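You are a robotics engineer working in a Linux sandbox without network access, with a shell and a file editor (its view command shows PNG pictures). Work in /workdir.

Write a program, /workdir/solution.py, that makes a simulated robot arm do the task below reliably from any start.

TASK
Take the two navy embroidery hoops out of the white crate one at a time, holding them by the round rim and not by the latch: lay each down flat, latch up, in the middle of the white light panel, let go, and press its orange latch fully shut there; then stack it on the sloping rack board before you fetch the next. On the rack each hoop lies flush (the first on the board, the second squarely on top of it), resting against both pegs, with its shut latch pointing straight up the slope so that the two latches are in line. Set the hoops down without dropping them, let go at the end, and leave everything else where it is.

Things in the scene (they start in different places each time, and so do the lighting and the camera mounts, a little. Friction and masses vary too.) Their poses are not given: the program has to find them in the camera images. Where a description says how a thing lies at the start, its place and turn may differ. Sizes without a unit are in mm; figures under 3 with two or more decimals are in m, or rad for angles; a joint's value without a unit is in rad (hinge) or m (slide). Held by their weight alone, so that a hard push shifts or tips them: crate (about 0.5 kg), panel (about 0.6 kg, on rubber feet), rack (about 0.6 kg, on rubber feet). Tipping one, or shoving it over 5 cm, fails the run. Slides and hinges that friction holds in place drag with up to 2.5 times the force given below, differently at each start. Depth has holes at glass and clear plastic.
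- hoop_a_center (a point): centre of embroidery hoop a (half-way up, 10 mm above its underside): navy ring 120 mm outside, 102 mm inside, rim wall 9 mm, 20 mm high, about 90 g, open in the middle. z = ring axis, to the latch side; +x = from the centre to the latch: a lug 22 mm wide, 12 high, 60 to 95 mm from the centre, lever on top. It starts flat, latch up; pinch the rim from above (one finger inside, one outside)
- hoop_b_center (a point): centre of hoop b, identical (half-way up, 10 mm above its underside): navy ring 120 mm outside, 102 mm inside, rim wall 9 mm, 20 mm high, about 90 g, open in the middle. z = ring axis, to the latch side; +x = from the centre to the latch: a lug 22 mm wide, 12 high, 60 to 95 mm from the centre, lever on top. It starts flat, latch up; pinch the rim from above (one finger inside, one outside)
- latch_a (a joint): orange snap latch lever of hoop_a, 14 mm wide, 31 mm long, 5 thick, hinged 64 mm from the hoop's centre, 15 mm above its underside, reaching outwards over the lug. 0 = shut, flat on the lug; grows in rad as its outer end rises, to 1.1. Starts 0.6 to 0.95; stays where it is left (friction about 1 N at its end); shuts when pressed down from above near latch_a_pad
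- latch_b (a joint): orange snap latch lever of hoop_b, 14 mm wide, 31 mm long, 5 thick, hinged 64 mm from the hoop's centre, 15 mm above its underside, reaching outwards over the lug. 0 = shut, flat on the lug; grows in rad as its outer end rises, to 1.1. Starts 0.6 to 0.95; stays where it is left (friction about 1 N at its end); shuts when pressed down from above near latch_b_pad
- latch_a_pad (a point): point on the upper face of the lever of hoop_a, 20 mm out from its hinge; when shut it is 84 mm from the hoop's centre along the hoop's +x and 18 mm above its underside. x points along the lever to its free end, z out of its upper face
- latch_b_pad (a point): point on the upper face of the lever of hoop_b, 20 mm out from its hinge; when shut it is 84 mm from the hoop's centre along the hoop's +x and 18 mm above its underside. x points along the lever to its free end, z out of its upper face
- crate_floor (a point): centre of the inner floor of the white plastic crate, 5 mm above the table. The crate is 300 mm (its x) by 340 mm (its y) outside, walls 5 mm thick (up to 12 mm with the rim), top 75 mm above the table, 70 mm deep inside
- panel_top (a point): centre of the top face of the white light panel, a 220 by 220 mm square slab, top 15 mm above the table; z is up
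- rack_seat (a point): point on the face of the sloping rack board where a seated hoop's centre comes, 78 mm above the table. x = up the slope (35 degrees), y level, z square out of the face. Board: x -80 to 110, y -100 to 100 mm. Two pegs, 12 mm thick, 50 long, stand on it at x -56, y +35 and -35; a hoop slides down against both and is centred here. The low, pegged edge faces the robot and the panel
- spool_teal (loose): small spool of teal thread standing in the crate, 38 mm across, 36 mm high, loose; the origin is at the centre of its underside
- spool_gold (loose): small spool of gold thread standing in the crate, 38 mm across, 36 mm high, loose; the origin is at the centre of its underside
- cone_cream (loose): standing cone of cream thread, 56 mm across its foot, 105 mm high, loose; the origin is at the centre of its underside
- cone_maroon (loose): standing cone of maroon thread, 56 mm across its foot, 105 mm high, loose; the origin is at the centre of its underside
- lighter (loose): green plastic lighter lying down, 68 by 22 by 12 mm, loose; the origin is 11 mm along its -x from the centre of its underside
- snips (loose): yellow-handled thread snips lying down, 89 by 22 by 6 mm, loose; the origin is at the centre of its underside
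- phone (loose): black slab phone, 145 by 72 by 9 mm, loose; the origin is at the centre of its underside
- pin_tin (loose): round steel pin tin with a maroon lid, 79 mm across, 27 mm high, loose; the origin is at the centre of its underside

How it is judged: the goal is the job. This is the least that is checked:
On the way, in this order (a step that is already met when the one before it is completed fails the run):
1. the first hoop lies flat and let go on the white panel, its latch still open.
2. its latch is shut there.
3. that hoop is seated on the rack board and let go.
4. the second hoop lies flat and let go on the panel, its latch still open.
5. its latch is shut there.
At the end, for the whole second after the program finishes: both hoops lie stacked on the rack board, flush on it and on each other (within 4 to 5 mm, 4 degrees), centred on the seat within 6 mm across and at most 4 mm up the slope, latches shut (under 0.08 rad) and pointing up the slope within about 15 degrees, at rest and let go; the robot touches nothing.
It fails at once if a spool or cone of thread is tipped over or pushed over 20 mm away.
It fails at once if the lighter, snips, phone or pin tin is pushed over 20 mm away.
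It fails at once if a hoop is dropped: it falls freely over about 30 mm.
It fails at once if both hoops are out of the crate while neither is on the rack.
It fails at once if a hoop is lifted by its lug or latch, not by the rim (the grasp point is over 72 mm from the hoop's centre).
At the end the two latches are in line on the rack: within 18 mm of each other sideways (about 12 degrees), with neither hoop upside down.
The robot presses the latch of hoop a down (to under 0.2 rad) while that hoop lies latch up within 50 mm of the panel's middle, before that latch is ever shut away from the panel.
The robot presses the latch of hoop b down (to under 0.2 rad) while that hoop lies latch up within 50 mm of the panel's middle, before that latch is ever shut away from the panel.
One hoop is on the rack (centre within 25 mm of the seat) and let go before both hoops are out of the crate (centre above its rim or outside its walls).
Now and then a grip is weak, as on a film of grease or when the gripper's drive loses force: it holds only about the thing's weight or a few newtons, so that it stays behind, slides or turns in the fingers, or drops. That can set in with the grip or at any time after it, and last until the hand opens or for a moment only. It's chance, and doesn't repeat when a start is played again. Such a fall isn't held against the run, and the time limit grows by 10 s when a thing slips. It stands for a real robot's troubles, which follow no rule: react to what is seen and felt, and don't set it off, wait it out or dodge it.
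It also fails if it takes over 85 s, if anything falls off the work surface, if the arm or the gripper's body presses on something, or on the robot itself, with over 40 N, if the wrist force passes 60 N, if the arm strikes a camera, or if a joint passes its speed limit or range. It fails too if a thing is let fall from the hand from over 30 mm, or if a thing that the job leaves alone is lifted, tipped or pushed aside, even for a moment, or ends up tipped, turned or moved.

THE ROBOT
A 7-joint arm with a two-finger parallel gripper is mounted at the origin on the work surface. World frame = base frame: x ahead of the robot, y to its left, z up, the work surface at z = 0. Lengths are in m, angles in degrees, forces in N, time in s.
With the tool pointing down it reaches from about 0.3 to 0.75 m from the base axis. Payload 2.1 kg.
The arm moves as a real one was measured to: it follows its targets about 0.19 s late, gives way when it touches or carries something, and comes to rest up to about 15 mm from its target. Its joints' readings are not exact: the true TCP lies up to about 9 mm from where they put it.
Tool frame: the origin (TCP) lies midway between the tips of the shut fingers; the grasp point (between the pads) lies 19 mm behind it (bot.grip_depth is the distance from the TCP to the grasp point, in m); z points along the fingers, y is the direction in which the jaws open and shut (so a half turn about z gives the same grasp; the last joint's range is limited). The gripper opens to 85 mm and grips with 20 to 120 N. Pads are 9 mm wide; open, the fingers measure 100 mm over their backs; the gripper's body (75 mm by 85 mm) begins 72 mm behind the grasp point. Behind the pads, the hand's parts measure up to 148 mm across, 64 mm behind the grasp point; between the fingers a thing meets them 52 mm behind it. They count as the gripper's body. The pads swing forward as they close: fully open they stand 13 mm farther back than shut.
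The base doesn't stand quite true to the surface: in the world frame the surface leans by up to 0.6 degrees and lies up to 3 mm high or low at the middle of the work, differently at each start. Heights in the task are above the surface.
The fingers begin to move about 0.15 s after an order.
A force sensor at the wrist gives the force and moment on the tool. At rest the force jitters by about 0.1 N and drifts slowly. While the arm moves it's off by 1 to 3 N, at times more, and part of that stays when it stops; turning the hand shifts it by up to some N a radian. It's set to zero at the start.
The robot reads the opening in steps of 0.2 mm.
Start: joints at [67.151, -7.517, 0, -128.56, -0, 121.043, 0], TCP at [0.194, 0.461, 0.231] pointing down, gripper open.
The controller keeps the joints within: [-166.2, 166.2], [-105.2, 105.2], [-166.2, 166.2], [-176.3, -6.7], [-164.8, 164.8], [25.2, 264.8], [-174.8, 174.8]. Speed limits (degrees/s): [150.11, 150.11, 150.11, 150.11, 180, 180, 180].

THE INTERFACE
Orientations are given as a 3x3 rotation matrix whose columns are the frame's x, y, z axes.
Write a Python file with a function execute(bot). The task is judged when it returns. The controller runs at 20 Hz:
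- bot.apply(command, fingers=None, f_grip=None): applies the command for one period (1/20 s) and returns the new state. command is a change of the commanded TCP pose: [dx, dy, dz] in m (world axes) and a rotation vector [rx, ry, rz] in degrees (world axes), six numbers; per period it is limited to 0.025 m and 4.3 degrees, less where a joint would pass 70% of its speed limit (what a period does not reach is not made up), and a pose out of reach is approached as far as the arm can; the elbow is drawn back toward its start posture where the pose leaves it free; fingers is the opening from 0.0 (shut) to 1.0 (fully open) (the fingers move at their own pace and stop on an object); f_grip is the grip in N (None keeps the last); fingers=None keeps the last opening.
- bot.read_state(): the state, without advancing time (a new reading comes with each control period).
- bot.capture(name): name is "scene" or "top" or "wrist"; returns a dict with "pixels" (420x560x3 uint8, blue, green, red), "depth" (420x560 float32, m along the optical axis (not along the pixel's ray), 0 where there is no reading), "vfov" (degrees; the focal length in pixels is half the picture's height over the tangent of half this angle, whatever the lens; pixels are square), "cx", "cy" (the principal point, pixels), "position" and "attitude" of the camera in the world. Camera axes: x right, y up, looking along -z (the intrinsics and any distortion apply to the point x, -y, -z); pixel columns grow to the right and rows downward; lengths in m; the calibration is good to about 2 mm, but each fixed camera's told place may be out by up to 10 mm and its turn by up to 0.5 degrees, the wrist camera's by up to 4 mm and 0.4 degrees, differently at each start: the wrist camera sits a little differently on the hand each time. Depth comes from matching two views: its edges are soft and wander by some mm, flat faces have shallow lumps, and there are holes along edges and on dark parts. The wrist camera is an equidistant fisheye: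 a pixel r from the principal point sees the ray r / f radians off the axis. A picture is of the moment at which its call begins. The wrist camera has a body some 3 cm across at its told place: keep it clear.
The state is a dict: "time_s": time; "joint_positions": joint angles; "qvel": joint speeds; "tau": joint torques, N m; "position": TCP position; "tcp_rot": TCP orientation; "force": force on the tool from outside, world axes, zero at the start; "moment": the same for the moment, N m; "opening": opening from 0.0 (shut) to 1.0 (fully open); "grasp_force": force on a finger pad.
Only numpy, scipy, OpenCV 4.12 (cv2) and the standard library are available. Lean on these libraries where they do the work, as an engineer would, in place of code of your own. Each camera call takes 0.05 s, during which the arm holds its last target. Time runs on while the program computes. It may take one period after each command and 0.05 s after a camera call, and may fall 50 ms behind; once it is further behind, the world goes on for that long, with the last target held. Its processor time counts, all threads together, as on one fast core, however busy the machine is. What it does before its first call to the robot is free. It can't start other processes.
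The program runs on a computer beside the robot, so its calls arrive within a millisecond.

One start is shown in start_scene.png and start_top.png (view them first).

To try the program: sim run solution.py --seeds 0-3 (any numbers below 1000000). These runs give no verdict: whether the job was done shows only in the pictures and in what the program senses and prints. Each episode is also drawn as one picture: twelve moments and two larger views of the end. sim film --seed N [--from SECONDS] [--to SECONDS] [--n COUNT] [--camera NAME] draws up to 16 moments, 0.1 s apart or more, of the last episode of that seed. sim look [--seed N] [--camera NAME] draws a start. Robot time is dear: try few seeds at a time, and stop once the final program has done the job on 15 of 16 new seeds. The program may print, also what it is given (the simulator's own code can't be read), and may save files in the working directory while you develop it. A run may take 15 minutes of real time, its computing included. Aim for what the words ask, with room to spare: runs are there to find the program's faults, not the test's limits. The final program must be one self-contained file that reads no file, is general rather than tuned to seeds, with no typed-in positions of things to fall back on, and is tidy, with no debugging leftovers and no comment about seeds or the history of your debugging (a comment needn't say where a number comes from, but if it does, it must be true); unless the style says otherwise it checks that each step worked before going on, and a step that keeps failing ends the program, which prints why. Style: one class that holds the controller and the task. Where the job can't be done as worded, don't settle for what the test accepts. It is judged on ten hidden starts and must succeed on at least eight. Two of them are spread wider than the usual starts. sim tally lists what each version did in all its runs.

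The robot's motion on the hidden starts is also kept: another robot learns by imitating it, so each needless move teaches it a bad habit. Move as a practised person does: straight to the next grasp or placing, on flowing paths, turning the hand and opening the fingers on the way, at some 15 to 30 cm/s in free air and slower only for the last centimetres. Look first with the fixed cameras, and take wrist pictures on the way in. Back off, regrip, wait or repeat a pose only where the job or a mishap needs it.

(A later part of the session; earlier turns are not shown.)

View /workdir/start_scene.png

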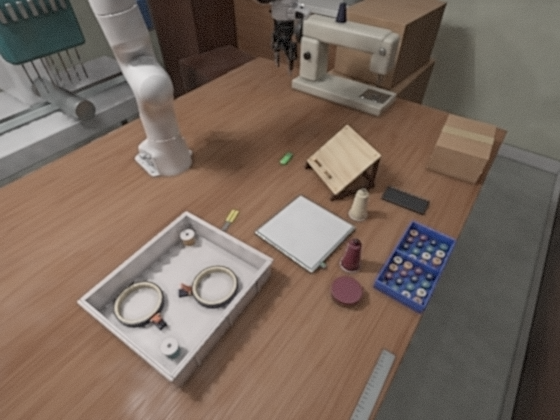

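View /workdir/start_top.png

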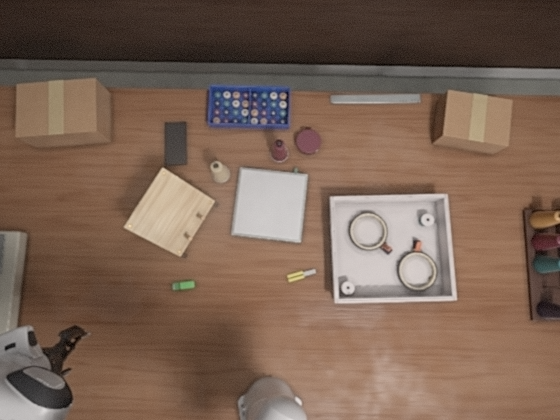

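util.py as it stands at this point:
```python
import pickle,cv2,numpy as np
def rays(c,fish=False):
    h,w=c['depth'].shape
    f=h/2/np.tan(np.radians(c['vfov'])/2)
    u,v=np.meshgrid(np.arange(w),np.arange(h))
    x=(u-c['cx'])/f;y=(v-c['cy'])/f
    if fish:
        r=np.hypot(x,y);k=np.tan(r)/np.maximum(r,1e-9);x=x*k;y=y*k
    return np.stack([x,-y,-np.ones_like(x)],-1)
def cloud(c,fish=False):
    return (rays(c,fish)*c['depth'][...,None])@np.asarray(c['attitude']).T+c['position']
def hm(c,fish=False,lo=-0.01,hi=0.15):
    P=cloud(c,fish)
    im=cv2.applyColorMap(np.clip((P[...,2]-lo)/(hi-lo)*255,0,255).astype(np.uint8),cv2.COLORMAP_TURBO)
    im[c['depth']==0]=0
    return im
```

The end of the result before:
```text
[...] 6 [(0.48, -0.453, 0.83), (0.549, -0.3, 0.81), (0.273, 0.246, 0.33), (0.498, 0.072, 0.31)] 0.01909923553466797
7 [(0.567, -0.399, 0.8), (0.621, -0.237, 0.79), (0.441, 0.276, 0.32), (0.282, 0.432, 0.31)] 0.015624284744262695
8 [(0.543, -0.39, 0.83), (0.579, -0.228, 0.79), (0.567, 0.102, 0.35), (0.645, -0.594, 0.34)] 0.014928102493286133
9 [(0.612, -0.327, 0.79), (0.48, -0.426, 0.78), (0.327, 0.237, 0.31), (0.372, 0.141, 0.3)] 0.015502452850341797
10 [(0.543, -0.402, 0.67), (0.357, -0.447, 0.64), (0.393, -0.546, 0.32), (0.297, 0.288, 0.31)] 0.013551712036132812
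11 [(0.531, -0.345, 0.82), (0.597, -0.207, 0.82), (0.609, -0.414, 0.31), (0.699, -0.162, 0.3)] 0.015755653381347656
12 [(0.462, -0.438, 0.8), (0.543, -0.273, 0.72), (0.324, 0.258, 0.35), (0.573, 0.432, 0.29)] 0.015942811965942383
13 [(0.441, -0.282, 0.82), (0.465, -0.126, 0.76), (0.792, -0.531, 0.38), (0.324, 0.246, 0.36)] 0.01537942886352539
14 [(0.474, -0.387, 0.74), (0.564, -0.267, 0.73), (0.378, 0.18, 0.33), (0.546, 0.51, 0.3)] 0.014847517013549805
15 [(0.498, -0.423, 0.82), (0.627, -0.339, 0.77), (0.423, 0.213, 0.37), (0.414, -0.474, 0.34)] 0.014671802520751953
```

```bash
cd /workdir; cat > ex1.py <<'E'
import pickle, numpy as np
from scipy.spatial.transform import Rotation as Ro
def down(yaw):
    c,s=np.cos(np.radians(yaw)),np.sin(np.radians(yaw))
    return np.array([[c,s,0],[s,-c,0],[0,0,-1.]])
def execute(bot):
    s=bot.read_state(); S={'p':s['position'].copy(),'R':s['tcp_rot'].copy(),'s':s}
    log=[];pics=[]
    def step(p,R,f=None,g=None,tag=''):
        S['s']=bot.apply(np.r_[p-S['p'],Ro.from_matrix(R@S['R'].T).as_rotvec(degrees=True)],f,g)
        S['p'],S['R']=p.copy(),R.copy(); log.append(dict(S['s'],cp=p.copy(),cR=R.copy(),tag=tag))
    def pic(tag,n='wrist'): pics.append(dict(bot.capture(n),tag=tag,state=S['s'],name=n))
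    def move(p,R,T,f=None,tag='',hold=10,snap=0):
        p0,R0=S['p'].copy(),S['R'].copy();rv=Ro.from_matrix(R@R0.T).as_rotvec();n=int(T*20)
        for i in range(1,n+1):
            u=(1-np.cos(np.pi*i/n))/2
            step(p0+u*(np.array(p)-p0),Ro.from_rotvec(u*rv).as_matrix()@R0,f,tag=tag)
            if snap and i%snap==0: pic(tag+'_m')
        for i in range(hold): step(S['p'],S['R'],f,tag=tag+'_hold')
    def touch(d,lim,tag):
        f0=S['s']['force'].copy()
        for i in range(80):
            step(S['p']+np.array(d)*0.001,S['R'],tag=tag)
            if (f0-S['s']['force'])@d>lim: break
        for i in range(8): step(S['p'],S['R'],tag=tag+'_hold')
    pic('start')
    move([.47,0.05,.22],down(-20),2.2,0.4,'m1',hold=0,snap=10)
    c=np.array([.429,-.372]);g=c+.0555*np.array([np.cos(np.radians(-15)),np.sin(np.radians(-15))])
    R=down(-105)
    move([*g,.15],R,2.2,None,'m2',hold=20,snap=10);pic('h150')
    e=np.r_[g,.15]-S['s']['position'];g2=g+e[:2]
    move([*g2,.07],R,.8,None,'m3');pic('h70')
    move([*g2,.03],R,.6,None,'m4',hold=5);pic('h30')
    touch([0,0,-1],8,'floor');pic('floor')
    z=S['s']['position'][2]
    for i in range(30):
        step(S['p']+[0,0,.001],R,tag='up')
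        if S['s']['position'][2]>z+.002:break
    for i in range(20): step(S['p'],R,0.,60,'close')
    pic('closed')
    move([*g2,.13],R,.8,None,'lift');pic('lifted');pic('lifted','top')
    R=down(-25);u=np.array([np.cos(np.radians(65)),np.sin(np.radians(65)),0]);
    pp=np.array([.594,.114,0])+.0555*u
    move(pp+[0,0,.13],R,2.5,None,'carry',snap=12);pic('over')
    move(pp+[0,0,.05],R,.8,None,'low',hold=3)
    touch([0,0,-1],6,'set');pic('set')
    for i in range(15): step(S['p'],R,.4,None,'open')
    pic('released')
    move(pp+[0,0,.09],R,.7,None,'up2',hold=2);pic('up2')
    move(pp-u*.135+[0,0,.09],R,.9,0.,'latch');pic('latch');pic('latch','top');pic('latch','scene')
    n=-u*np.sin(np.radians(35))+[0,0,np.cos(np.radians(35))];xs=u*np.cos(np.radians(35))+[0,0,np.sin(np.radians(35))]
    Rt=Ro.from_rotvec(np.cross([0,0,1],-u)*np.radians(35)).as_matrix()@R
    seat=np.array([.428,.44,.09])
    move(S['p']+[0,0,.06],R,.6,None,'up3',hold=0)
    move(seat-.0555*xs+n*.12,Rt,2,.1,'rack',snap=10);pic('rack120');
    move(seat-.0555*xs+n*.07,Rt,.7,None,'rack2');pic('rack70');pic('rack70','top');pic('rack70','scene')
    pickle.dump((log,pics),open('/workdir/data/ex1.pkl','wb'))
E
sim run ex1.py --seeds 0; python3 -c "
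from util import *
from scipy.spatial.transform import Rotation as Ro
np.set_printoptions(suppress=True,precision=1,linewidth=200,sign=' ')
log,pics=pickle.load(open('data/ex1.pkl','rb'))
for i,l in enumerate(log):
  if i%3==0 or l['tag'] in('floor','close','open','set','up'): print('%5.2f %-10s'%(l['time_s'],l['tag']),l['position']*1000,(l['cp']-l['position'])*1000,Ro.from_matrix(l['cR']@l['tcp_rot'].T).as_rotvec(degrees=True),l['force'],'%.1f %.0f'%(l['opening']*85,l['grasp_force']), l['joint_positions'][[0,2,6]].round() if i%9==0 else '')
ims=[cv2.putText(p['pixels'].copy(),'%d %s'%(i,p['tag']),(5,20),0,.7,(0,255,0),2) for i,p in enumerate(pics)]
while len(ims)%4: ims.append(ims[0]*0)
M=np.vstack([np.hstack(ims[i:i+4]) for i in range(0,len(ims),4)])
cv2.imwrite('a.png',M[420:420*5]);cv2.imwrite('b.png',M[420*5:])
"
```

```text
seed 0: ran (28.62 s, 0.07 s of it while the program computed)
  peaks (forces smoothed over 0.04 s; joint_speed as a share of its limit): {'wrist_N': 7.55, 'joint_speed': 0.34}
seed 0 drawn, picture: /workdir/pics/film_17_0.png
1 run
 0.10 m1         [ 194.   460.5  230.1] [ 0.3 -0.5 -0. ] [-0.  -0.  -0.1] [-0.  -0.1 -0. ] 85.0 0 [67. -0. -0.]
 0.25 m1         [ 194.1  460.4  230.1] [ 5.5 -8.3 -0.2] [ 0.  -0.  -1.8] [-0.2  0.1 -0.2] 79.1 0 
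 0.40 m1         [ 197.7  457.3  228.6] [ 13.2 -21.9   1. ] [ 0.2 -0.1 -4.5] [-1.2  0.7  0.5] 56.8 0 
 0.55 m1         [ 208.8  445.6  225.3] [ 18.9 -35.2   3.6] [ 0.5 -0.4 -6.8] [-0.2  1.1 -1.6] 35.0 0 [66. -1.  2.]
 0.75 m1         [ 230.3  418.6  223.9] [ 19.1 -40.3   4.2] [ 0.6 -0.9 -7.9] [-0.7 -0.9  0.7] 34.0 0 
 0.90 m1         [ 248.2  392.8  224. ] [ 26.5 -52.3   3.1] [  0.5  -1.1 -10.1] [ 0.3 -0.7 -0.5] 34.0 0 
 1.05 m1         [ 273.9  356.6  223.7] [ 28.8 -57.7   2.4] [  0.5  -1.2 -11.4] [ 2.3 -0.2  0.4] 34.0 0 [58. -6.  9.]
 1.25 m1         [ 311.1  300.6  223.3] [ 21.  -45.4   1.7] [  0.3  -1.2 -10. ] [ 4.  -2.5 -0.3] 34.0 0 
 1.40 m1         [ 332.1  265.1  223.2] [ 29.3 -53.5   0.8] [  0.2  -1.2 -11.7] [ 4.  -0.2 -0.9] 34.0 0 
 1.55 m1         [ 357.5  223.7  222.5] [ 31.8 -53.7   0.5] [  0.1  -1.2 -11.9] [ 4.6 -2.1  0.3] 34.0 0 [ 45. -12.  18.]
 1.75 m1         [ 390.5  165.2  221.4] [ 24.3 -32.9   0.6] [-0.4 -1.  -8.3] [ 6.5 -5.1 -0.5] 34.0 0 
 1.90 m1         [ 405.5  134.1  220.8] [ 30.8 -33.9   0.4] [-0.8 -0.8 -8.9] [ 6.2 -5.9 -0.2] 34.0 0 
 2.05 m1         [ 422.1  107.1  221. ] [ 31.1 -32.   -0.4] [-0.9 -0.5 -7.9] [ 7.3 -6.1  0.2] 34.0 0 [ 32. -17.  25.]
 2.20 m1         [ 439.4   80.2  220.6] [ 25.  -21.8  -0.4] [-0.6 -0.3 -6. ] [ 4.8 -8.1  0.2] 34.0 0 
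 2.40 m1         [ 455.1   55.8  219. ] [14.5 -5.3  1. ] [ 0.  -0.3 -3.2] [ 6.2 -8.1 -0.7] 34.0 0 
 2.55 m2         [ 461.    48.2  217.9] [ 9.1 -0.4  1.7] [ 0.3 -0.4 -2.1] [ 6.  -8.1 -0.3] 34.0 0 [ 25. -18.  28.]
 2.70 m2         [ 463.3   43.9  217.2] [ 7.1 -7.7  0.6] [ 0.6 -0.5 -3.4] [ 5.9 -7.1 -0.5] 34.0 0 
 2.85 m2         [ 464.3   35.7  216.2] [  6.7 -20.3  -1.7] [ 0.7 -0.6 -5.6] [ 6.  -8.1  0.5] 34.0 0 
 3.05 m2         [ 466.7    9.4  213.8] [  5.2 -23.3  -4.1] [ 0.8 -0.6 -6.2] [  5.4 -10.1   1.1] 34.0 0 [ 20. -17.  32.]
 3.20 m2         [467.8 -13.6 211.2] [  5.1 -36.7  -7.2] [ 0.8 -0.7 -9. ] [ 5.2 -9.4  0. ] 34.0 0 
 3.35 m2         [468.6 -44.1 206.4] [  5.6 -47.9  -9.2] [  0.8  -0.7 -11. ] [  4.9 -11.    0.4] 34.0 0 
 3.50 m2         [467.2 -84.1 198.9] [  8.2 -53.   -8.9] [  0.6  -0.6 -12.1] [  5.8 -10.1  -1.5] 34.0 0 [ 10. -20.  38.]
 3.70 m2         [ 464.8 -137.7  189.8] [ 12.  -46.1  -7.3] [  0.4  -0.6 -11.2] [  3.8 -12.9   0.4] 34.0 0 
 3.85 m2         [ 465.4 -173.   184.7] [ 12.7 -56.6  -9.6] [  0.2  -0.4 -12.3] [  4.8 -12.3   0.3] 34.0 0 
 4.00 m2         [ 466.  -215.3  178.9] [ 13.4 -57.5 -10.7] [  0.1  -0.3 -12. ] [  1.1 -12.4  -0.4] 34.0 0 [ -1. -24.  47.]
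 4.20 m2         [ 465.8 -271.   170.2] [ 14.6 -40.   -8.1] [ 0.  -0.3 -9. ] [  2.1 -16.2   1. ] 34.0 0 
 4.35 m2         [ 467.9 -300.7  164.2] [ 13.5 -42.2  -7.2] [ 0.1 -0.3 -9. ] [  0.8 -14.7  -1. ] 34.0 0 
 4.50 m2         [ 470.7 -331.   159.3] [ 11.3 -35.7  -6.1] [ 0.4 -0.1 -7.5] [  0.  -14.1  -0.8] 34.0 0 [-11. -25.  55.]
 4.70 m2         [ 472.2 -367.2  152.8] [ 10.2 -14.2  -2. ] [ 0.9  0.  -4.1] [ -1.5 -16.3   0.3] 34.0 0 
 4.85 m2         [ 473.6 -381.   148.9] [ 9.  -5.3  1.1] [ 1.1 -0.1 -2.7] [ -1.3 -15.4  -0.4] 34.0 0 
 5.00 m2_hold    [ 476.2 -386.2  147.1] [ 6.4 -0.2  2.9] [ 1.1 -0.2 -1.5] [ -1.2 -14.8   0.1] 34.0 0 [-17. -23.  60.]
 5.15 m2_hold    [ 478.8 -386.1  146.7] [ 3.8 -0.3  3.3] [ 0.9  0.  -1. ] [ -2.2 -14.6  -0.6] 34.0 0 
 5.30 m2_hold    [ 480.6 -385.1  146.7] [ 2.  -1.3  3.3] [ 0.6  0.2 -0.8] [ -1.3 -14.4  -0.2] 34.0 0 
 5.45 m2_hold    [ 481.7 -384.5  146.2] [ 1.  -1.9  3.8] [ 0.4  0.4 -0.7] [ -1.7 -14.3   0.1] 34.0 0 [-21. -19.  61.]
 5.60 m2_hold    [ 482.5 -383.9  145.8] [ 0.1 -2.5  4.2] [ 0.1  0.6 -0.6] [ -1.8 -14.5  -0. ] 34.0 0 
 5.75 m2_hold    [ 483.  -383.7  145.4] [-0.3 -2.7  4.6] [-0.   0.7 -0.5] [ -1.6 -14.5  -0.1] 34.0 0 
 5.95 m3         [ 483.2 -383.8  145. ] [-0.6 -2.6  4.3] [-0.1  0.6 -0.5] [ -1.4 -14.3  -0.1] 34.0 0 [-24. -16.  61.]
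 6.10 m3         [ 483.2 -383.7  144.5] [-0.7 -3.1 -6.2] [-0.1  0.6 -0.5] [ -1.5 -14.    0.2] 34.0 0 
 6.25 m3         [ 482.5 -382.7  140.8] [ -0.1  -4.7 -23. ] [-0.4  0.4 -0.5] [ -2.2 -14.5   0.9] 34.0 0 
 6.40 m3         [ 481.6 -383.   127. ] [  0.7  -5.3 -32.4] [-0.7  0.1 -0.4] [ -1.9 -14.3  -0.1] 34.0 0 [-26. -13.  62.]
 6.55 m3         [ 480.6 -384.2  103.7] [  1.5  -4.6 -26.9] [-0.6 -0.3 -0.4] [ -3.  -15.4  -0.5] 34.0 0 
 6.70 m3         [ 479.6 -385.    80.7] [  2.5  -4.  -10.7] [-0.6 -0.6 -0.4] [ -0.3 -14.5  -0. ] 34.0 0 
 6.85 m3_hold    [ 479.5 -385.3   67.8] [ 2.6 -3.7  2.2] [-0.6 -0.8 -0.4] [ -1.  -14.5  -0.4] 34.0 0 [-29. -11.  62.]
 7.00 m3_hold    [ 480.2 -385.2   65.9] [ 1.9 -3.8  4.1] [-0.7 -0.6 -0.3] [ -1.6 -14.    0.1] 34.0 0 
 7.15 m3_hold    [ 480.6 -385.3   65.7] [ 1.5 -3.7  4.3] [-0.8 -0.5 -0.4] [ -1.7 -14.1  -0. ] 34.0 0 
 7.35 m4         [ 480.6 -385.4   65.3] [ 1.5 -3.6  2. ] [-0.8 -0.4 -0.4] [ -1.5 -14.    0.1] 34.0 0 [-30.  -9.  62.]
 7.50 m4         [ 481.  -385.4   65.1] [ 1.1 -3.6 -9.9] [-0.8 -0.4 -0.4] [ -1.7 -14.3   0.2] 34.0 0 
 7.65 m4         [ 481.7 -385.6   60.7] [  0.4  -3.5 -20.7] [-0.8 -0.2 -0.4] [ -2.1 -14.6   0.4] 34.0 0 
 7.80 m4         [ 481.2 -385.3   47.6] [  0.9  -3.8 -16.9] [-0.8 -0.2 -0.4] [ -1.4 -13.5   0.1] 34.0 0 [-32.  -7.  62.]
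 7.95 m4_hold    [ 480.3 -384.9   33.5] [ 1.8 -4.1 -3.5] [-0.8 -0.4 -0.4] [ -1.9 -14.   -0.4] 34.0 0 
 8.10 m4_hold    [ 479.8 -384.7   27.4] [ 2.3 -4.3  2.6] [-0.8 -0.5 -0.4] [ -1.4 -14.   -0.4] 34.0 0 
 8.20 floor      [ 480.  -384.9   27.2] [ 2.1 -4.2  1.8] [-0.8 -0.5 -0.4] [ -1.6 -14.2  -0.2] 34.0 0 
 8.25 floor      [ 480.1 -384.9   27.2] [ 2.  -4.1  0.8] [-0.8 -0.5 -0.4] [ -1.5 -14.4   0.3] 34.0 0 
 8.30 floor      [ 480.2 -385.    27.2] [ 1.9 -4.  -0.2] [-0.8 -0.4 -0.4] [ -1.4 -14.2  -0.3] 34.0 0 [-33.  -6.  62.]
 8.35 floor      [ 480.2 -385.1   27.2] [ 1.9 -4.  -1.2] [-0.8 -0.4 -0.4] [ -1.8 -14.5   0.3] 34.0 0 
 8.40 floor      [ 480.3 -385.1   27.2] [ 1.8 -4.  -2.2] [-0.8 -0.4 -0.4] [ -1.6 -14.4   0. ] 34.0 0 
 8.45 floor      [ 480.4 -385.1   27.1] [ 1.7 -3.9 -3.1] [-0.8 -0.4 -0.4] [ -1.7 -14.2   0.2] 34.0 0 
 8.50 floor      [ 480.5 -385.1   27. ] [ 1.6 -3.9 -4. ] [-0.8 -0.4 -0.4] [ -1.5 -14.2   0. ] 34.0 0 
 8.55 floor      [ 480.6 -385.1   26.6] [ 1.5 -3.9 -4.6] [-0.8 -0.4 -0.4] [ -1.7 -14.4  -0.1] 34.0 0 
 8.60 floor      [ 480.6 -385.2   26. ] [ 1.5 -3.9 -5. ] [-0.8 -0.4 -0.4] [ -1.5 -14.4  -0.1] 34.0 0 
 8.65 floor      [ 480.6 -385.2   25.2] [ 1.5 -3.9 -5.2] [-0.7 -0.3 -0.4] [ -1.6 -15.   -0.4] 34.0 0 
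 8.70 floor      [ 480.6 -385.2   24.2] [ 1.5 -3.9 -5.2] [-0.7 -0.4 -0.4] [ -1.6 -14.6   0.1] 34.0 0 
 8.75 floor      [ 480.5 -385.2   23.2] [ 1.6 -3.9 -5.2] [-0.8 -0.4 -0.4] [ -1.3 -14.2  -0. ] 34.0 0 [-34.  -5.  63.]
 8.80 floor      [ 480.5 -385.1   22. ] [ 1.6 -3.9 -5. ] [-0.8 -0.4 -0.4] [ -1.4 -14.2  -0.2] 34.0 0 
 8.85 floor      [ 480.4 -385.1   20.9] [ 1.7 -3.9 -4.9] [-0.8 -0.4 -0.4] [ -1.9 -14.1  -0.5] 34.0 0 
 8.90 floor      [ 480.3 -385.1   19.8] [ 1.8 -3.9 -4.8] [-0.8 -0.4 -0.4] [ -1.7 -14.5  -0.3] 34.0 0 
 8.95 floor      [ 480.3 -385.1   18.6] [ 1.8 -4.  -4.6] [-0.8 -0.4 -0.4] [ -2.4 -14.5  -0.3] 34.0 0 
 9.00 floor      [ 480.3 -385.1   17.5] [ 1.8 -4.  -4.5] [-0.8 -0.4 -0.4] [ -1.7 -14.6   0.2] 34.0 0 
 9.05 floor      [ 480.2 -385.    16.5] [ 1.9 -4.  -4.5] [-0.8 -0.4 -0.4] [ -2.  -14.7  -0. ] 34.0 0 
 9.10 floor      [ 480.2 -385.    15.5] [ 1.9 -4.  -4.5] [-0.7 -0.4 -0.4] [ -2.  -14.3  -0.1] 34.0 0 
 9.15 floor      [ 480.2 -385.    14.5] [ 1.9 -4.  -4.5] [-0.7 -0.4 -0.4] [ -1.5 -14.4   0. ] 34.0 0 
 9.20 floor      [ 480.1 -385.    13.5] [ 2.  -4.  -4.5] [-0.7 -0.4 -0.4] [ -1.6 -14.6  -0.3] 34.0 0 [-35.  -4.  63.]
 9.25 floor      [ 480.1 -385.    12.5] [ 2.  -4.1 -4.5] [-0.7 -0.4 -0.4] [ -1.7 -14.3   0.1] 34.0 0 
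 9.30 floor      [ 480.1 -385.    11.6] [ 2.  -4.1 -4.6] [-0.7 -0.4 -0.4] [ -1.7 -14.5  -0.2] 34.0 0 
 9.35 floor      [ 480.  -384.9   10.6] [ 2.1 -4.1 -4.6] [-0.7 -0.4 -0.4] [ -1.4 -14.3  -0.2] 34.0 0 
 9.40 floor      [ 480.  -384.9    9.6] [ 2.1 -4.1 -4.6] [-0.7 -0.4 -0.4] [ -1.8 -14.3   0.3] 34.0 0 
 9.45 floor      [ 479.9 -384.9    8.6] [ 2.1 -4.1 -4.6] [-0.7 -0.4 -0.4] [ -1.6 -14.2   0.1] 34.0 0 
 9.50 floor      [ 479.9 -384.9    7.6] [ 2.2 -4.1 -4.6] [-0.7 -0.4 -0.4] [ -1.9 -14.3  -0.1] 34.0 0 
 9.55 floor      [ 480.1 -384.9    7. ] [ 2.  -4.1 -5. ] [-0.7 -0.4 -0.4] [ -4.5 -12.5   7.7] 34.0 4 
 9.65 floor_hold [ 480. -385.    7.] [ 2.1 -4.1 -5. ] [-0.7 -0.4 -0.4] [ -3.9 -12.8   6.2] 34.0 3 [-35.  -4.  63.]
 9.80 floor_hold [ 480.  -384.9    6.9] [ 2.1 -4.1 -4.9] [-0.7 -0.4 -0.5] [ -3.8 -12.5   6.7] 34.0 3 
 9.95 floor_hold [ 480.  -384.9    6.9] [ 2.1 -4.1 -4.9] [-0.7 -0.4 -0.5] [ -3.7 -12.6   7.1] 34.0 4 
10.05 up         [ 480.  -384.9    6.9] [ 2.1 -4.1 -3.9] [-0.7 -0.4 -0.5] [ -3.7 -12.8   6.8] 34.0 4 
10.10 up         [ 480.  -384.9    6.9] [ 2.1 -4.1 -2.9] [-0.7 -0.4 -0.5] [ -3.7 -12.9   6.7] 34.0 3 
10.15 up         [ 480.  -384.9    6.9] [ 2.1 -4.1 -1.9] [-0.7 -0.4 -0.5] [ -3.6 -12.8   6.1] 34.0 3 [-36.  -3.  64.]
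10.20 up         [ 480.  -384.9    7. ] [ 2.1 -4.1 -1. ] [-0.7 -0.4 -0.5] [ -3.6 -12.9   5.7] 34.0 3 
10.25 up         [ 480.  -384.9    7. ] [ 2.1 -4.1  0. ] [-0.7 -0.4 -0.5] [ -3.7 -12.9   5.3] 34.0 3 
10.30 up         [ 480.  -384.9    7. ] [ 2.1 -4.1  1. ] [-0.7 -0.4 -0.5] [ -3.4 -13.1   4.8] 34.0 2 
10.35 up         [ 480. -385.    7.] [ 2.1 -4.1  2. ] [-0.7 -0.4 -0.5] [ -3.3 -13.1   4.1] 34.0 2 
10.40 up         [ 480.  -385.     7.1] [ 2.1 -4.1  2.9] [-0.7 -0.4 -0.5] [ -3.3 -13.    3.6] 34.0 2 
10.45 up         [ 480.  -385.     7.1] [ 2.1 -4.1  3.9] [-0.7 -0.4 -0.5] [ -3.2 -13.    3. ] 34.0 2 
10.50 up         [ 480.  -385.     7.1] [ 2.1 -4.1  4.9] [-0.7 -0.4 -0.5] [ -3.1 -13.    2.8] 34.0 1 
10.55 up         [ 480.  -385.     7.1] [ 2.  -4.1  5.9] [-0.7 -0.4 -0.5] [ -2.9 -13.1   2.1] 34.0 1 
10.60 up         [ 480.1 -385.     7.2] [ 2.  -4.   6.8] [-0.7 -0.4 -0.5] [ -2.7 -13.2   1.9] 34.0 1 [-36.  -3.  64.]
10.65 up         [ 480.1 -385.     7.2] [ 2.  -4.   7.8] [-0.7 -0.4 -0.5] [ -2.1 -13.8   1. ] 34.0 0 
10.70 up         [ 480.1 -385.     7.2] [ 2.  -4.   8.8] [-0.7 -0.4 -0.4] [ -1.4 -14.3   0. ] 34.0 0 
10.75 up         [ 480.2 -385.2    7.4] [ 1.9 -3.9  9.6] [-0.7 -0.4 -0.4] [ -1.9 -14.4  -0. ] 34.0 0 
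10.80 up         [ 480.4 -385.3    7.6] [ 1.7 -3.7 10.4] [-0.6 -0.4 -0.4] [ -2.  -14.6  -0.2] 34.0 0 
10.85 up         [ 480.6 -385.6    8.1] [ 1.5 -3.5 10.9] [-0.6 -0.3 -0.4] [ -1.9 -14.6  -0.5] 34.0 0 
10.90 up         [ 480.9 -385.8    8.7] [ 1.2 -3.2 11.3] [-0.6 -0.3 -0.4] [ -1.3 -14.4  -0.1] 34.0 0 
10.95 up         [ 481.2 -386.1    9.5] [ 0.9 -2.9 11.5] [-0.5 -0.2 -0.4] [ -1.3 -14.5  -0.3] 34.0 0 
11.00 close      [ 481.6 -386.4   10.4] [ 0.5 -2.6 10.6] [-0.5 -0.2 -0.4] [ -1.4 -14.3  -0.6] 34.0 0 
11.05 close      [ 482.  -386.7   11.4] [ 0.1 -2.3  9.6] [-0.4 -0.1 -0.4] [ -1.  -14.1  -0.1] 34.0 0 [-36.  -3.  64.]
11.10 close      [ 482.4 -387.    12.3] [-0.3 -2.   8.7] [-0.4 -0.  -0.4] [ -1.6 -14.8  -0.2] 34.0 0 
11.15 close      [ 482.7 -387.2   13.1] [-0.6 -1.8  7.9] [-0.3  0.  -0.4] [ -1.9 -14.3  -0.4] 28.1 0 
11.20 close      [ 482.9 -387.4   13.7] [-0.8 -1.6  7.3] [-0.3  0.1 -0.4] [ -1.9 -14.1  -0.2] 20.6 0 
11.25 close      [ 483.  -387.5   14. ] [-0.9 -1.5  7. ] [-0.3  0.1 -0.4] [ -1.5 -14.4  -0. ] 13.2 0 
11.30 close      [ 483.1 -387.7   14.2] [-1.  -1.4  6.8] [-0.3  0.1 -0.4] [ -1.9 -15.2   1.6] 6.3 38 
11.35 close      [ 483.3 -387.8   14.5] [-1.2 -1.2  6.5] [-0.2  0.1 -0.4] [ -1.8 -14.4  -0.5] 5.0 56 
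11.40 close      [ 483.3 -387.8   14.5] [-1.2 -1.2  6.5] [-0.2  0.1 -0.4] [ -1.8 -14.3  -0.8] 5.0 56 
11.45 close      [ 483.3 -387.8   14.5] [-1.2 -1.3  6.5] [-0.2  0.1 -0.4] [ -1.9 -14.2  -0.7] 5.0 56 
11.50 close      [ 483.3 -387.7   14.5] [-1.2 -1.3  6.5] [-0.2  0.1 -0.4] [ -1.9 -14.1  -1.1] 5.0 56 [-37.  -2.  64.]
11.55 close      [ 483.3 -387.7   14.5] [-1.2 -1.3  6.5] [-0.2  0.1 -0.4] [ -1.5 -14.1  -0.6] 5.0 56 
11.60 close      [ 483.3 -387.7   14.4] [-1.2 -1.3  6.6] [-0.2  0.1 -0.4] [ -1.9 -14.3  -0.8] 5.0 56 
11.65 close      [ 483.3 -387.7   14.4] [-1.2 -1.3  6.6] [-0.2  0.1 -0.4] [ -1.7 -14.1  -0.6] 5.0 56 
11.70 close      [ 483.3 -387.7   14.4] [-1.2 -1.3  6.6] [-0.2  0.1 -0.4] [ -1.7 -14.3  -0.9] 5.0 56 
11.75 close      [ 483.3 -387.7   14.4] [-1.2 -1.4  6.6] [-0.3  0.1 -0.4] [ -1.6 -14.4  -0.6] 5.0 56 
11.80 close      [ 483.3 -387.7   14.4] [-1.2 -1.4  6.6] [-0.3  0.1 -0.4] [ -1.5 -14.2  -0.5] 5.0 56 
11.85 close      [ 483.3 -387.7   14.4] [-1.2 -1.4  6.6] [-0.3  0.1 -0.4] [ -1.8 -14.3  -0.6] 5.0 56 
11.90 close      [ 483.3 -387.7   14.4] [-1.2 -1.4  6.6] [-0.3  0.1 -0.4] [ -1.6 -14.3  -0.8] 5.0 56 
11.95 close      [ 483.3 -387.7   14.4] [-1.2 -1.4  6.6] [-0.3  0.1 -0.4] [ -1.6 -14.3  -0.9] 5.0 56 [-37.  -2.  64.]
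12.15 lift       [ 483.3 -387.7   14.4] [-1.2 -1.4 15.8] [-0.3  0.1 -0.4] [ -1.6 -14.2  -0.8] 5.0 56 
12.30 lift       [ 484.3 -388.4   17.5] [-2.2 -0.7 37.2] [-0.1  0.3 -0.4] [ -2.  -14.   -2.2] 5.0 56 
12.45 lift       [ 485.5 -389.    33.3] [-3.5 -0.  52.9] [-0.1  0.4 -0.5] [ -3.1 -14.   -1. ] 5.0 56 [-37.  -2.  64.]
12.60 lift       [ 487.6 -390.1   63.9] [-5.5  1.  50.2] [-0.1  0.5 -0.5] [ -1.1 -13.1  -0.3] 5.0 56 
12.75 lift       [ 488.4 -390.4   98. ] [-6.4  1.3 31. ] [-0.1  0.7 -0.5] [ -2.8 -15.1   0.8] 5.0 56 
12.90 lift_hold  [ 487.6 -389.6  121.2] [-5.5  0.6  8.8] [-0.   0.9 -0.5] [ -1.9 -14.1   0. ] 5.0 56 [-37.  -2.  65.]
13.05 lift_hold  [ 486.6 -389.   127.3] [-4.5 -0.1  2.7] [-0.   0.9 -0.5] [ -1.6 -14.4  -0.1] 5.0 56 
13.20 lift_hold  [ 486.  -388.6  126.9] [-3.9 -0.5  3.1] [-0.1  0.8 -0.5] [ -1.5 -14.2  -0.7] 5.0 56 
13.45 carry      [ 485.9 -388.4  126.9] [-3.7 -0.   3.1] [-0.1  0.7 -0.4] [ -1.7 -14.2  -0.7] 5.0 56 [-37.  -2.  65.]
13.60 carry      [ 486.2 -388.1  126.9] [-1.9  7.7  3.1] [-0.1  0.7  0.7] [ -1.9 -14.6  -1.1] 5.0 56 
13.75 carry      [ 488.4 -383.5  125.9] [  0.1  20.8   4.1] [-0.2  0.6  2.6] [ -2.1 -14.6  -0.4] 5.0 56 
13.90 carry      [ 493.3 -369.9  122.7] [  1.7  33.7   7.3] [-0.6  0.3  4.9] [ -2.3 -15.9  -0.7] 5.0 56 [-37.   0.  65.]
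14.10 carry      [ 503.1 -334.6  120.6] [  0.3  32.8   9.4] [-1.  -0.4  5.7] [ -1.2 -13.2   0.5] 5.0 56 
14.25 carry      [ 510.7 -305.   121.8] [  2.8  44.4   8.2] [-1.1 -0.7  7.9] [ -0.1 -15.3  -1.3] 5.0 56 
14.40 carry      [ 519.4 -269.1  122.6] [  5.4  54.9   7.4] [-1.2 -0.8  9.4] [  0.8 -16.5  -1.4] 5.0 56 [-32.   5.  62.]
14.55 carry      [ 530.7 -222.4  122.8] [  6.4  58.2   7.2] [-1.2 -0.9 10.2] [  2.2 -14.1  -1.4] 5.0 56 
14.75 carry      [ 545.9 -152.2  123.5] [  3.9  39.8   6.5] [-1.2 -0.9  8.2] [  2.5 -12.6  -0.5] 5.0 56 
14.90 carry      [ 553.5 -109.4  124.2] [  8.9  48.9   5.8] [-1.  -1.   9.9] [  1.4 -14.1  -1.9] 5.0 56 [-23.  12.  57.]
15.05 carry      [560.8 -66.2 125. ] [ 13.9  55.7   5. ] [-0.9 -1.  10.4] [  2.7 -14.    0.1] 5.0 56 
15.20 carry      [566.8 -16.3 126.8] [ 19.3  52.2   3.2] [-0.6 -0.7  9.9] [  4.3 -12.2  -1.5] 5.0 56 
15.40 carry      [ 578.9   47.   130. ] [ 17.2  30.    0. ] [-0.4  0.1  6.9] [ 5.3 -9.9  0.8] 5.0 56 [-12.  17.  52.]
15.55 carry      [ 586.9   79.2  129.5] [ 17.6  32.3   0.5] [-0.5  0.5  7.2] [  4.7 -11.5  -1.3] 5.0 56 
15.70 carry      [ 594.8  106.5  128.7] [ 16.2  31.5   1.3] [-0.5  0.6  6.4] [  5.5 -10.1  -0.6] 5.0 56 
15.85 carry      [ 601.8  133.9  128.3] [ 13.5  21.7   1.7] [-0.6  0.6  5. ] [ 6.3 -8.8 -1.1] 5.0 56 [-4. 18. 48.]
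16.05 carry      [ 607.8  161.   127.7] [ 9.5  2.7  2.3] [-0.9  0.4  2.5] [ 6.1 -8.9 -0.8] 5.0 56 
16.20 carry_hold [ 610.7  168.   127. ] [ 6.8 -3.7  3. ] [-0.9  0.4  1.5] [ 5.8 -8.7 -1.3] 5.0 56 
16.35 carry_hold [ 613.   166.5  126.3] [ 4.5 -2.2  3.7] [-0.6  0.4  1.2] [ 5.9 -9.  -0.8] 5.0 56 [-0. 17. 46.]
16.50 carry_hold [ 614.4  163.8  126. ] [ 3.1  0.5  4. ] [-0.3  0.5  1. ] [ 5.9 -8.7 -0.8] 5.0 56 
16.70 low        [ 615.2  162.5  125.7] [ 2.3  1.8  3.6] [ 0.1  0.6  0.8] [ 5.6 -8.6 -0.8] 5.0 56 
16.85 low        [ 615.2  162.1  125.1] [ 2.3  2.2 -6.8] [ 0.3  0.6  0.8] [ 5.8 -8.7 -0.3] 5.0 56 [  2.  14.  45.]
17.00 low        [ 613.8  160.9  120. ] [  3.7   3.4 -22.2] [ 0.7  0.2  0.7] [ 5.6 -8.9  0.1] 5.0 56 
17.15 low        [ 613.2  160.7  105.4] [  4.2   3.6 -30.7] [ 0.8 -0.2  0.7] [ 5.3 -8.   0.9] 5.0 56 
17.30 low        [ 613.7  161.4   82.2] [  3.7   2.9 -25.4] [ 0.7 -0.4  0.7] [ 4.5 -8.4 -0.9] 5.0 56 [  5.  11.  45.]
17.45 low        [ 613.4  161.7   59.3] [ 4.1  2.6 -9.3] [ 0.6 -0.7  0.7] [ 5.4 -8.8 -2.4] 5.0 56 
17.60 low_hold   [ 613.2  161.4   46.3] [ 4.2  2.9  3.7] [ 0.6 -0.8  0.7] [ 5.7 -8.5 -2.6] 5.0 56 
17.65 set        [ 613.3  161.2   44.8] [ 4.1  3.1  4.2] [ 0.7 -0.8  0.7] [ 5.7 -8.4 -2.1] 5.0 56 
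17.70 set        [ 613.5  161.1   44.4] [ 4.   3.2  3.6] [ 0.7 -0.8  0.6] [ 5.3 -8.8 -1.3] 5.0 56 
17.75 set        [ 613.8  161.1   44.3] [ 3.7  3.2  2.7] [ 0.8 -0.7  0.6] [ 5.7 -8.7 -1. ] 5.0 56 [  7.   9.  45.]
17.80 set        [ 614.   161.2   44.3] [ 3.5  3.1  1.7] [ 0.8 -0.7  0.6] [ 5.7 -8.5 -0.5] 5.0 56 
17.85 set        [ 614.1  161.3   44.2] [ 3.3  3.   0.8] [ 0.8 -0.6  0.6] [ 5.6 -8.4 -1.3] 5.0 56 
17.90 set        [ 614.3  161.3   44.2] [ 3.2  3.  -0.2] [ 0.8 -0.6  0.6] [ 5.6 -8.4 -0.8] 5.0 56 
17.95 set        [ 614.4  161.3   44.1] [ 3.1  3.  -1.1] [ 0.8 -0.6  0.6] [ 5.6 -8.4 -0.8] 5.0 56 
18.00 set        [ 614.5  161.3   43.9] [ 3.   3.  -1.9] [ 0.8 -0.6  0.6] [ 5.6 -8.4 -0.7] 5.0 56 
18.05 set        [ 614.6  161.3   43.7] [ 2.9  3.  -2.7] [ 0.8 -0.5  0.6] [ 5.6 -8.7 -0.6] 5.0 56 
18.10 set        [ 614.6  161.3   43.2] [ 2.8  3.  -3.2] [ 0.8 -0.5  0.6] [ 5.6 -8.8 -0.7] 5.0 56 
18.15 set        [ 614.7  161.3   42.5] [ 2.8  3.  -3.5] [ 0.8 -0.5  0.6] [ 5.5 -8.8 -0.8] 5.0 56 
18.20 set        [ 614.7  161.3   41.7] [ 2.7  3.  -3.7] [ 0.8 -0.5  0.6] [ 5.5 -9.1 -1.2] 5.0 56 [  8.   7.  45.]
18.25 set        [ 614.7  161.3   40.7] [ 2.7  3.  -3.7] [ 0.8 -0.5  0.6] [ 5.1 -9.1 -0.9] 5.0 56 
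18.30 set        [ 614.7  161.3   39.6] [ 2.7  3.  -3.6] [ 0.8 -0.5  0.6] [ 6.2 -8.9 -0.6] 5.0 56 
18.35 set        [ 614.7  161.3   38.5] [ 2.7  3.  -3.5] [ 0.8 -0.5  0.6] [ 5.9 -8.8 -0.6] 5.0 56 
18.40 set        [ 614.7  161.3   37.3] [ 2.8  3.  -3.3] [ 0.8 -0.5  0.6] [ 5.9 -8.6 -0.7] 5.0 56 
18.45 set        [ 614.7  161.3   36.2] [ 2.8  3.  -3.2] [ 0.8 -0.5  0.6] [ 5.3 -8.8 -0.8] 5.0 56 
18.50 set        [ 614.7  161.3   35.1] [ 2.8  3.  -3.1] [ 0.8 -0.6  0.6] [ 5.5 -9.  -0.9] 5.0 56 
18.55 set        [ 614.7  161.3   34. ] [ 2.8  3.  -3. ] [ 0.8 -0.6  0.6] [ 5.5 -8.6 -0.4] 5.0 56 
18.60 set        [ 614.6  161.3   33. ] [ 2.8  3.  -3. ] [ 0.8 -0.6  0.6] [ 5.1 -8.4 -0.6] 5.0 56 
18.65 set        [ 614.6  161.3   32. ] [ 2.8  3.  -3. ] [ 0.8 -0.6  0.6] [ 5.6 -8.4 -1.3] 5.0 56 [  9.   6.  44.]
18.70 set        [ 614.6  161.4   31. ] [ 2.8  2.9 -3. ] [ 0.8 -0.6  0.6] [ 6.  -8.8 -0.9] 5.0 56 
18.75 set        [ 614.6  161.4   30. ] [ 2.8  2.9 -3. ] [ 0.8 -0.6  0.6] [ 5.7 -8.9 -0.6] 5.0 56 
18.80 set        [ 614.6  161.4   29.1] [ 2.8  2.9 -3.1] [ 0.8 -0.6  0.6] [ 5.6 -8.3 -0.9] 5.0 56 
18.85 set        [ 614.6  161.4   28.1] [ 2.8  2.9 -3.1] [ 0.8 -0.6  0.6] [ 5.5 -8.4 -0.9] 5.0 56 
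18.90 set        [ 614.6  161.4   27.2] [ 2.9  2.9 -3.2] [ 0.8 -0.6  0.6] [ 3.1 -9.   8.8] 5.0 57 
18.95 set_hold   [ 614.6  161.5   27.2] [ 2.9  2.8 -3.2] [ 0.8 -0.6  0.6] [ 4.4 -8.9  3.9] 5.0 56 
19.10 set_hold   [ 614.6  161.5   27.1] [ 2.9  2.8 -3.1] [ 0.8 -0.6  0.6] [ 4.  -9.4  5.7] 5.0 56 [ 10.   5.  44.]
19.25 set_hold   [ 614.6  161.5   27.2] [ 2.9  2.8 -3.2] [ 0.8 -0.6  0.6] [ 3.9 -9.3  5.8] 5.0 56 
19.40 open       [ 614.6  161.4   27.2] [ 2.9  2.9 -3.2] [ 0.8 -0.6  0.6] [ 3.7 -9.6  5.8] 5.0 56 
19.45 open       [ 614.6  161.4   27.2] [ 2.9  2.9 -3.2] [ 0.8 -0.6  0.6] [ 3.7 -9.4  5.9] 5.0 56 
19.50 open       [ 614.6  161.5   27.2] [ 2.9  2.8 -3.2] [ 0.8 -0.6  0.6] [ 3.8 -9.4  5.8] 5.0 56 
19.55 open       [ 614.7  161.3   27. ] [ 2.8  3.  -3. ] [ 0.8 -0.6  0.6] [ 5.8 -9.  -0.2] 10.9 0 
19.60 open       [ 614.8  161.2   26.6] [ 2.6  3.1 -2.6] [ 0.8 -0.5  0.6] [ 6.1 -8.6 -0.1] 18.3 0 [ 11.   4.  43.]
19.65 open       [ 614.9  161.1   26. ] [ 2.5  3.2 -2. ] [ 0.8 -0.5  0.6] [ 5.8 -8.5  0.1] 25.8 0 
19.70 open       [ 614.9  161.1   25.5] [ 2.5  3.2 -1.5] [ 0.8 -0.5  0.6] [ 5.9 -8.8 -0.4] 32.9 0 
19.75 open       [ 614.9  161.2   25. ] [ 2.6  3.1 -1. ] [ 0.8 -0.5  0.6] [ 5.5 -8.9 -0.1] 34.0 0 
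19.80 open       [ 614.9  161.2   24.7] [ 2.6  3.1 -0.7] [ 0.8 -0.5  0.6] [ 5.7 -8.4 -0. ] 34.0 0 
19.85 open       [ 614.8  161.3   24.5] [ 2.6  3.  -0.5] [ 0.8 -0.5  0.6] [ 5.6 -8.8 -0.2] 34.0 0 
19.90 open       [ 614.8  161.3   24.5] [ 2.6  3.  -0.5] [ 0.8 -0.5  0.6] [ 5.4 -8.7 -0.1] 34.0 0 
19.95 open       [ 614.8  161.3   24.5] [ 2.6  3.  -0.5] [ 0.8 -0.5  0.6] [ 5.6 -8.9  0.1] 34.0 0 
20.00 open       [ 614.9  161.4   24.4] [ 2.6  2.9 -0.4] [ 0.8 -0.5  0.6] [ 5.8 -8.7  0. ] 34.0 0 
20.05 open       [ 614.9  161.4   24.4] [ 2.6  2.9 -0.4] [ 0.8 -0.5  0.6] [ 5.6 -8.8 -0.2] 34.0 0 [ 11.   4.  43.]
20.10 open       [ 614.9  161.4   24.4] [ 2.6  2.9 -0.4] [ 0.8 -0.5  0.6] [ 5.6 -8.8  0.2] 34.0 0 
20.25 up2        [ 614.9  161.4   24.4] [ 2.6  2.9  2.9] [ 0.8 -0.5  0.6] [ 5.7 -8.6  0.1] 34.0 0 
20.40 up2        [ 614.9  161.5   24.4] [  2.6   2.8  18.3] [ 0.8 -0.5  0.6] [ 5.5 -8.8 -0.2] 34.0 0 
20.55 up2        [ 617.4  162.2   29.5] [  0.1   2.1  34.8] [ 0.6 -0.1  0.6] [ 5.4 -9.  -1. ] 34.0 0 [ 12.   3.  43.]
20.70 up2        [ 621.   162.8   46.4] [-3.5  1.5 36.4] [ 0.5  0.5  0.6] [ 6.6 -8.8 -1.6] 34.0 0 
20.85 up2        [ 622.6  163.    68.9] [-5.1  1.3 21.1] [ 0.5  0.7  0.6] [ 6.  -9.2  1.4] 34.0 0 
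21.05 latch      [ 622.4  163.1   86.2] [-5.4  0.3  3.8] [ 0.5  0.9  0.6] [ 5.4 -8.8  0.9] 34.0 0 [ 12.   3.  42.]
21.20 latch      [ 621.9  162.4   86.8] [-11.1 -12.4   3.2] [ 0.5  0.8  0.6] [ 6.  -8.2  0.5] 28.1 0 
21.35 latch      [ 619.2  154.    84. ] [-20.5 -30.    6. ] [ 0.8  0.4  0.5] [ 6.2 -7.9  0.4] 5.7 0 
21.50 latch      [ 610.   132.3   81. ] [-26.  -39.8   9. ] [ 1.2 -0.4  0.5] [ 5.8 -7.8 -1. ] 0.0 0 [ 11.   1.  40.]
21.65 latch      [ 598.3   99.8   80.8] [-27.7 -35.9   9.2] [ 1.3 -0.8  0.6] [ 5.6 -6.9 -0.1] 0.0 0 
21.80 latch      [ 584.7   66.3   82. ] [-22.6 -20.7   8. ] [ 1.3 -0.9  0.7] [ 5.8 -9.   0. ] 0.0 0 
21.95 latch_hold [ 572.4   43.6   83.4] [-12.   -1.6   6.6] [ 1.2 -1.   0.8] [ 5.7 -9.3  0.3] 0.0 0 [ 6. -1. 31.]
22.10 latch_hold [ 565.5   36.9   84.7] [-5.1  5.   5.3] [ 1.1 -0.9  0.7] [ 5.5 -9.6  0.6] 0.0 0 
22.25 latch_hold [ 563.4   37.3   85.3] [-3.   4.7  4.7] [ 1.1 -0.9  0.7] [ 5.4 -8.8 -0.1] 0.0 0 
22.40 latch_hold [ 563.    37.3   85.1] [-2.6  4.6  4.9] [ 1.1 -0.8  0.7] [ 5.6 -8.6 -0.1] 0.0 0 [ 5. -1. 31.]
22.70 up3        [ 563.    37.4   85. ] [-2.6  4.5 13.8] [ 1.1 -0.8  0.6] [ 5.7 -8.5 -0.3] 0.0 0 
22.85 up3        [ 564.6   37.6   88.8] [-4.2  4.3 31.2] [ 1.1 -0.5  0.6] [ 6.3 -8.2 -1.2] 0.0 0 
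23.00 up3        [ 566.    37.8  102.7] [-5.6  4.2 38.5] [ 1.   0.1  0.7] [ 4.5 -8.6 -0.9] 0.0 0 [ 5. -1. 31.]
23.15 up3        [ 565.7   37.8  125.2] [-5.3  4.1 24.8] [ 1.   0.4  0.7] [ 5.6 -8.   0.8] 0.0 0 
23.30 rack       [ 565.2   38.1  142.9] [-7.3  7.9  7.2] [ 1.3  0.5  0.7] [ 5.5 -8.8  1.5] 0.0 0 
23.45 rack       [ 564.7   41.   147.8] [-14.1  17.    2.6] [ 2.3  0.1  0.7] [ 5.6 -9.1  0.8] 8.4 0 [ 5. -1. 31.]
23.60 rack       [ 559.    51.1  145.5] [-20.2  26.1   5.3] [ 3.3 -1.4  0.8] [ 6.9 -8.9  0.2] 8.4 0 
23.80 rack       [ 545.9   75.6  143.6] [-22.8  27.    7.7] [ 3.6 -2.4  0.6] [ 6.9 -7.8 -0.4] 8.4 0 
23.95 rack       [ 534.8   97.1  144.4] [-30.2  35.8   7.6] [ 4.5 -3.   0.6] [ 8.1 -9.8 -0.1] 8.4 0 [  7.   2.  29.]
24.10 rack       [ 519.1  127.   145.1] [-34.9  39.1   7.6] [ 4.9 -3.4  0.5] [ 5.9 -7.8  0.1] 8.4 0 
24.30 rack       [ 491.6  174.7  146.3] [-28.7  26.    7.2] [ 3.7 -3.1  0.2] [ 6.2 -7.6 -0.2] 8.4 0 
24.45 rack       [ 472.3  202.2  147.2] [-30.1  32.5   7. ] [ 4.6 -3.5  0.1] [ 4.7 -9.5  1.1] 8.4 0 [ 13.   6.  24.]
24.60 rack       [ 453.5  232.6  148.5] [-30.6  33.5   6.4] [ 4.4 -3.5  0.2] [ 5.9 -9.   2. ] 8.4 0 
24.75 rack       [ 432.5  265.3  149.2] [-26.3  28.    6.3] [ 3.9 -3.3  0.1] [ 4.6 -9.2 -0. ] 8.4 0 
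24.95 rack       [ 408.4  297.7  149.4] [-15.4  17.    6.6] [ 2.9 -2.6 -0. ] [ 5.6 -8.   0.3] 8.4 0 [ 28.   7.  13.]
25.10 rack       [ 396.8  314.5  150.4] [-12.7  14.7   5.9] [ 2.4 -2.3  0.1] [ 5.4 -8.3  0.3] 8.4 0 
25.25 rack       [ 386.2  329.5  151. ] [-6.2  6.5  5.5] [ 1.5 -1.7  0.1] [ 6.5 -9.8  1.1] 8.4 0 
25.45 rack_hold  [ 379.   338.8  151.6] [ 0.7 -2.3  4.8] [ 0.6 -1.2 -0. ] [ 5.4 -8.2  0.8] 8.4 0 [ 37.   6.   2.]
25.60 rack_hold  [ 379.4  338.5  151.8] [ 0.3 -2.1  4.6] [ 0.5 -1.1  0. ] [ 5.9 -9.   0.7] 8.4 0 
25.75 rack_hold  [ 380.4  337.4  151.9] [-0.7 -1.   4.6] [ 0.5 -1.   0.1] [ 5.7 -8.6  1.3] 8.4 0 
25.95 rack2      [ 380.7  337.4  152.1] [-0.8 -0.7  3.9] [ 0.4 -1.   0.2] [ 5.8 -8.4  1.1] 8.4 0 [ 39.   4.   1.]
26.10 rack2      [ 380.4  337.9  152.2] [ 1.6  3.4 -3.5] [ 0.3 -1.   0.1] [ 6.  -8.7  1.5] 8.4 0 
26.25 rack2      [ 378.5  339.1  150.2] [  7.3  10.3 -14.3] [ 0.  -0.9  0.1] [ 5.7 -9.1  1.7] 8.4 0 
26.40 rack2      [ 376.4  343.1  142.1] [ 13.1  14.4 -18.9] [-0.3 -0.8  0.1] [ 6.3 -9.8  1.3] 8.4 0 [42.  3. -5.]
26.55 rack2      [ 377.8  350.2  130.5] [ 13.8  11.8 -14.5] [-0.4 -0.9 -0. ] [ 5.9 -8.3  0.4] 8.4 0 
26.70 rack2_hold [ 381.2  355.9  119.2] [10.6  6.5 -3.7] [-0.1 -1.  -0.1] [ 5.6 -7.7  0.3] 8.4 0 
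26.85 rack2_hold [ 384.2  358.1  113.1] [ 7.6  4.3  2.4] [ 0.2 -1.2 -0.2] [ 5.  -8.3  0.5] 8.4 0 [ 43.   3. -14.]
27.00 rack2_hold [ 385.9  358.8  112.3] [ 5.9  3.6  3.2] [ 0.2 -1.1 -0.1] [ 5.5 -8.5  1. ] 8.4 0
```

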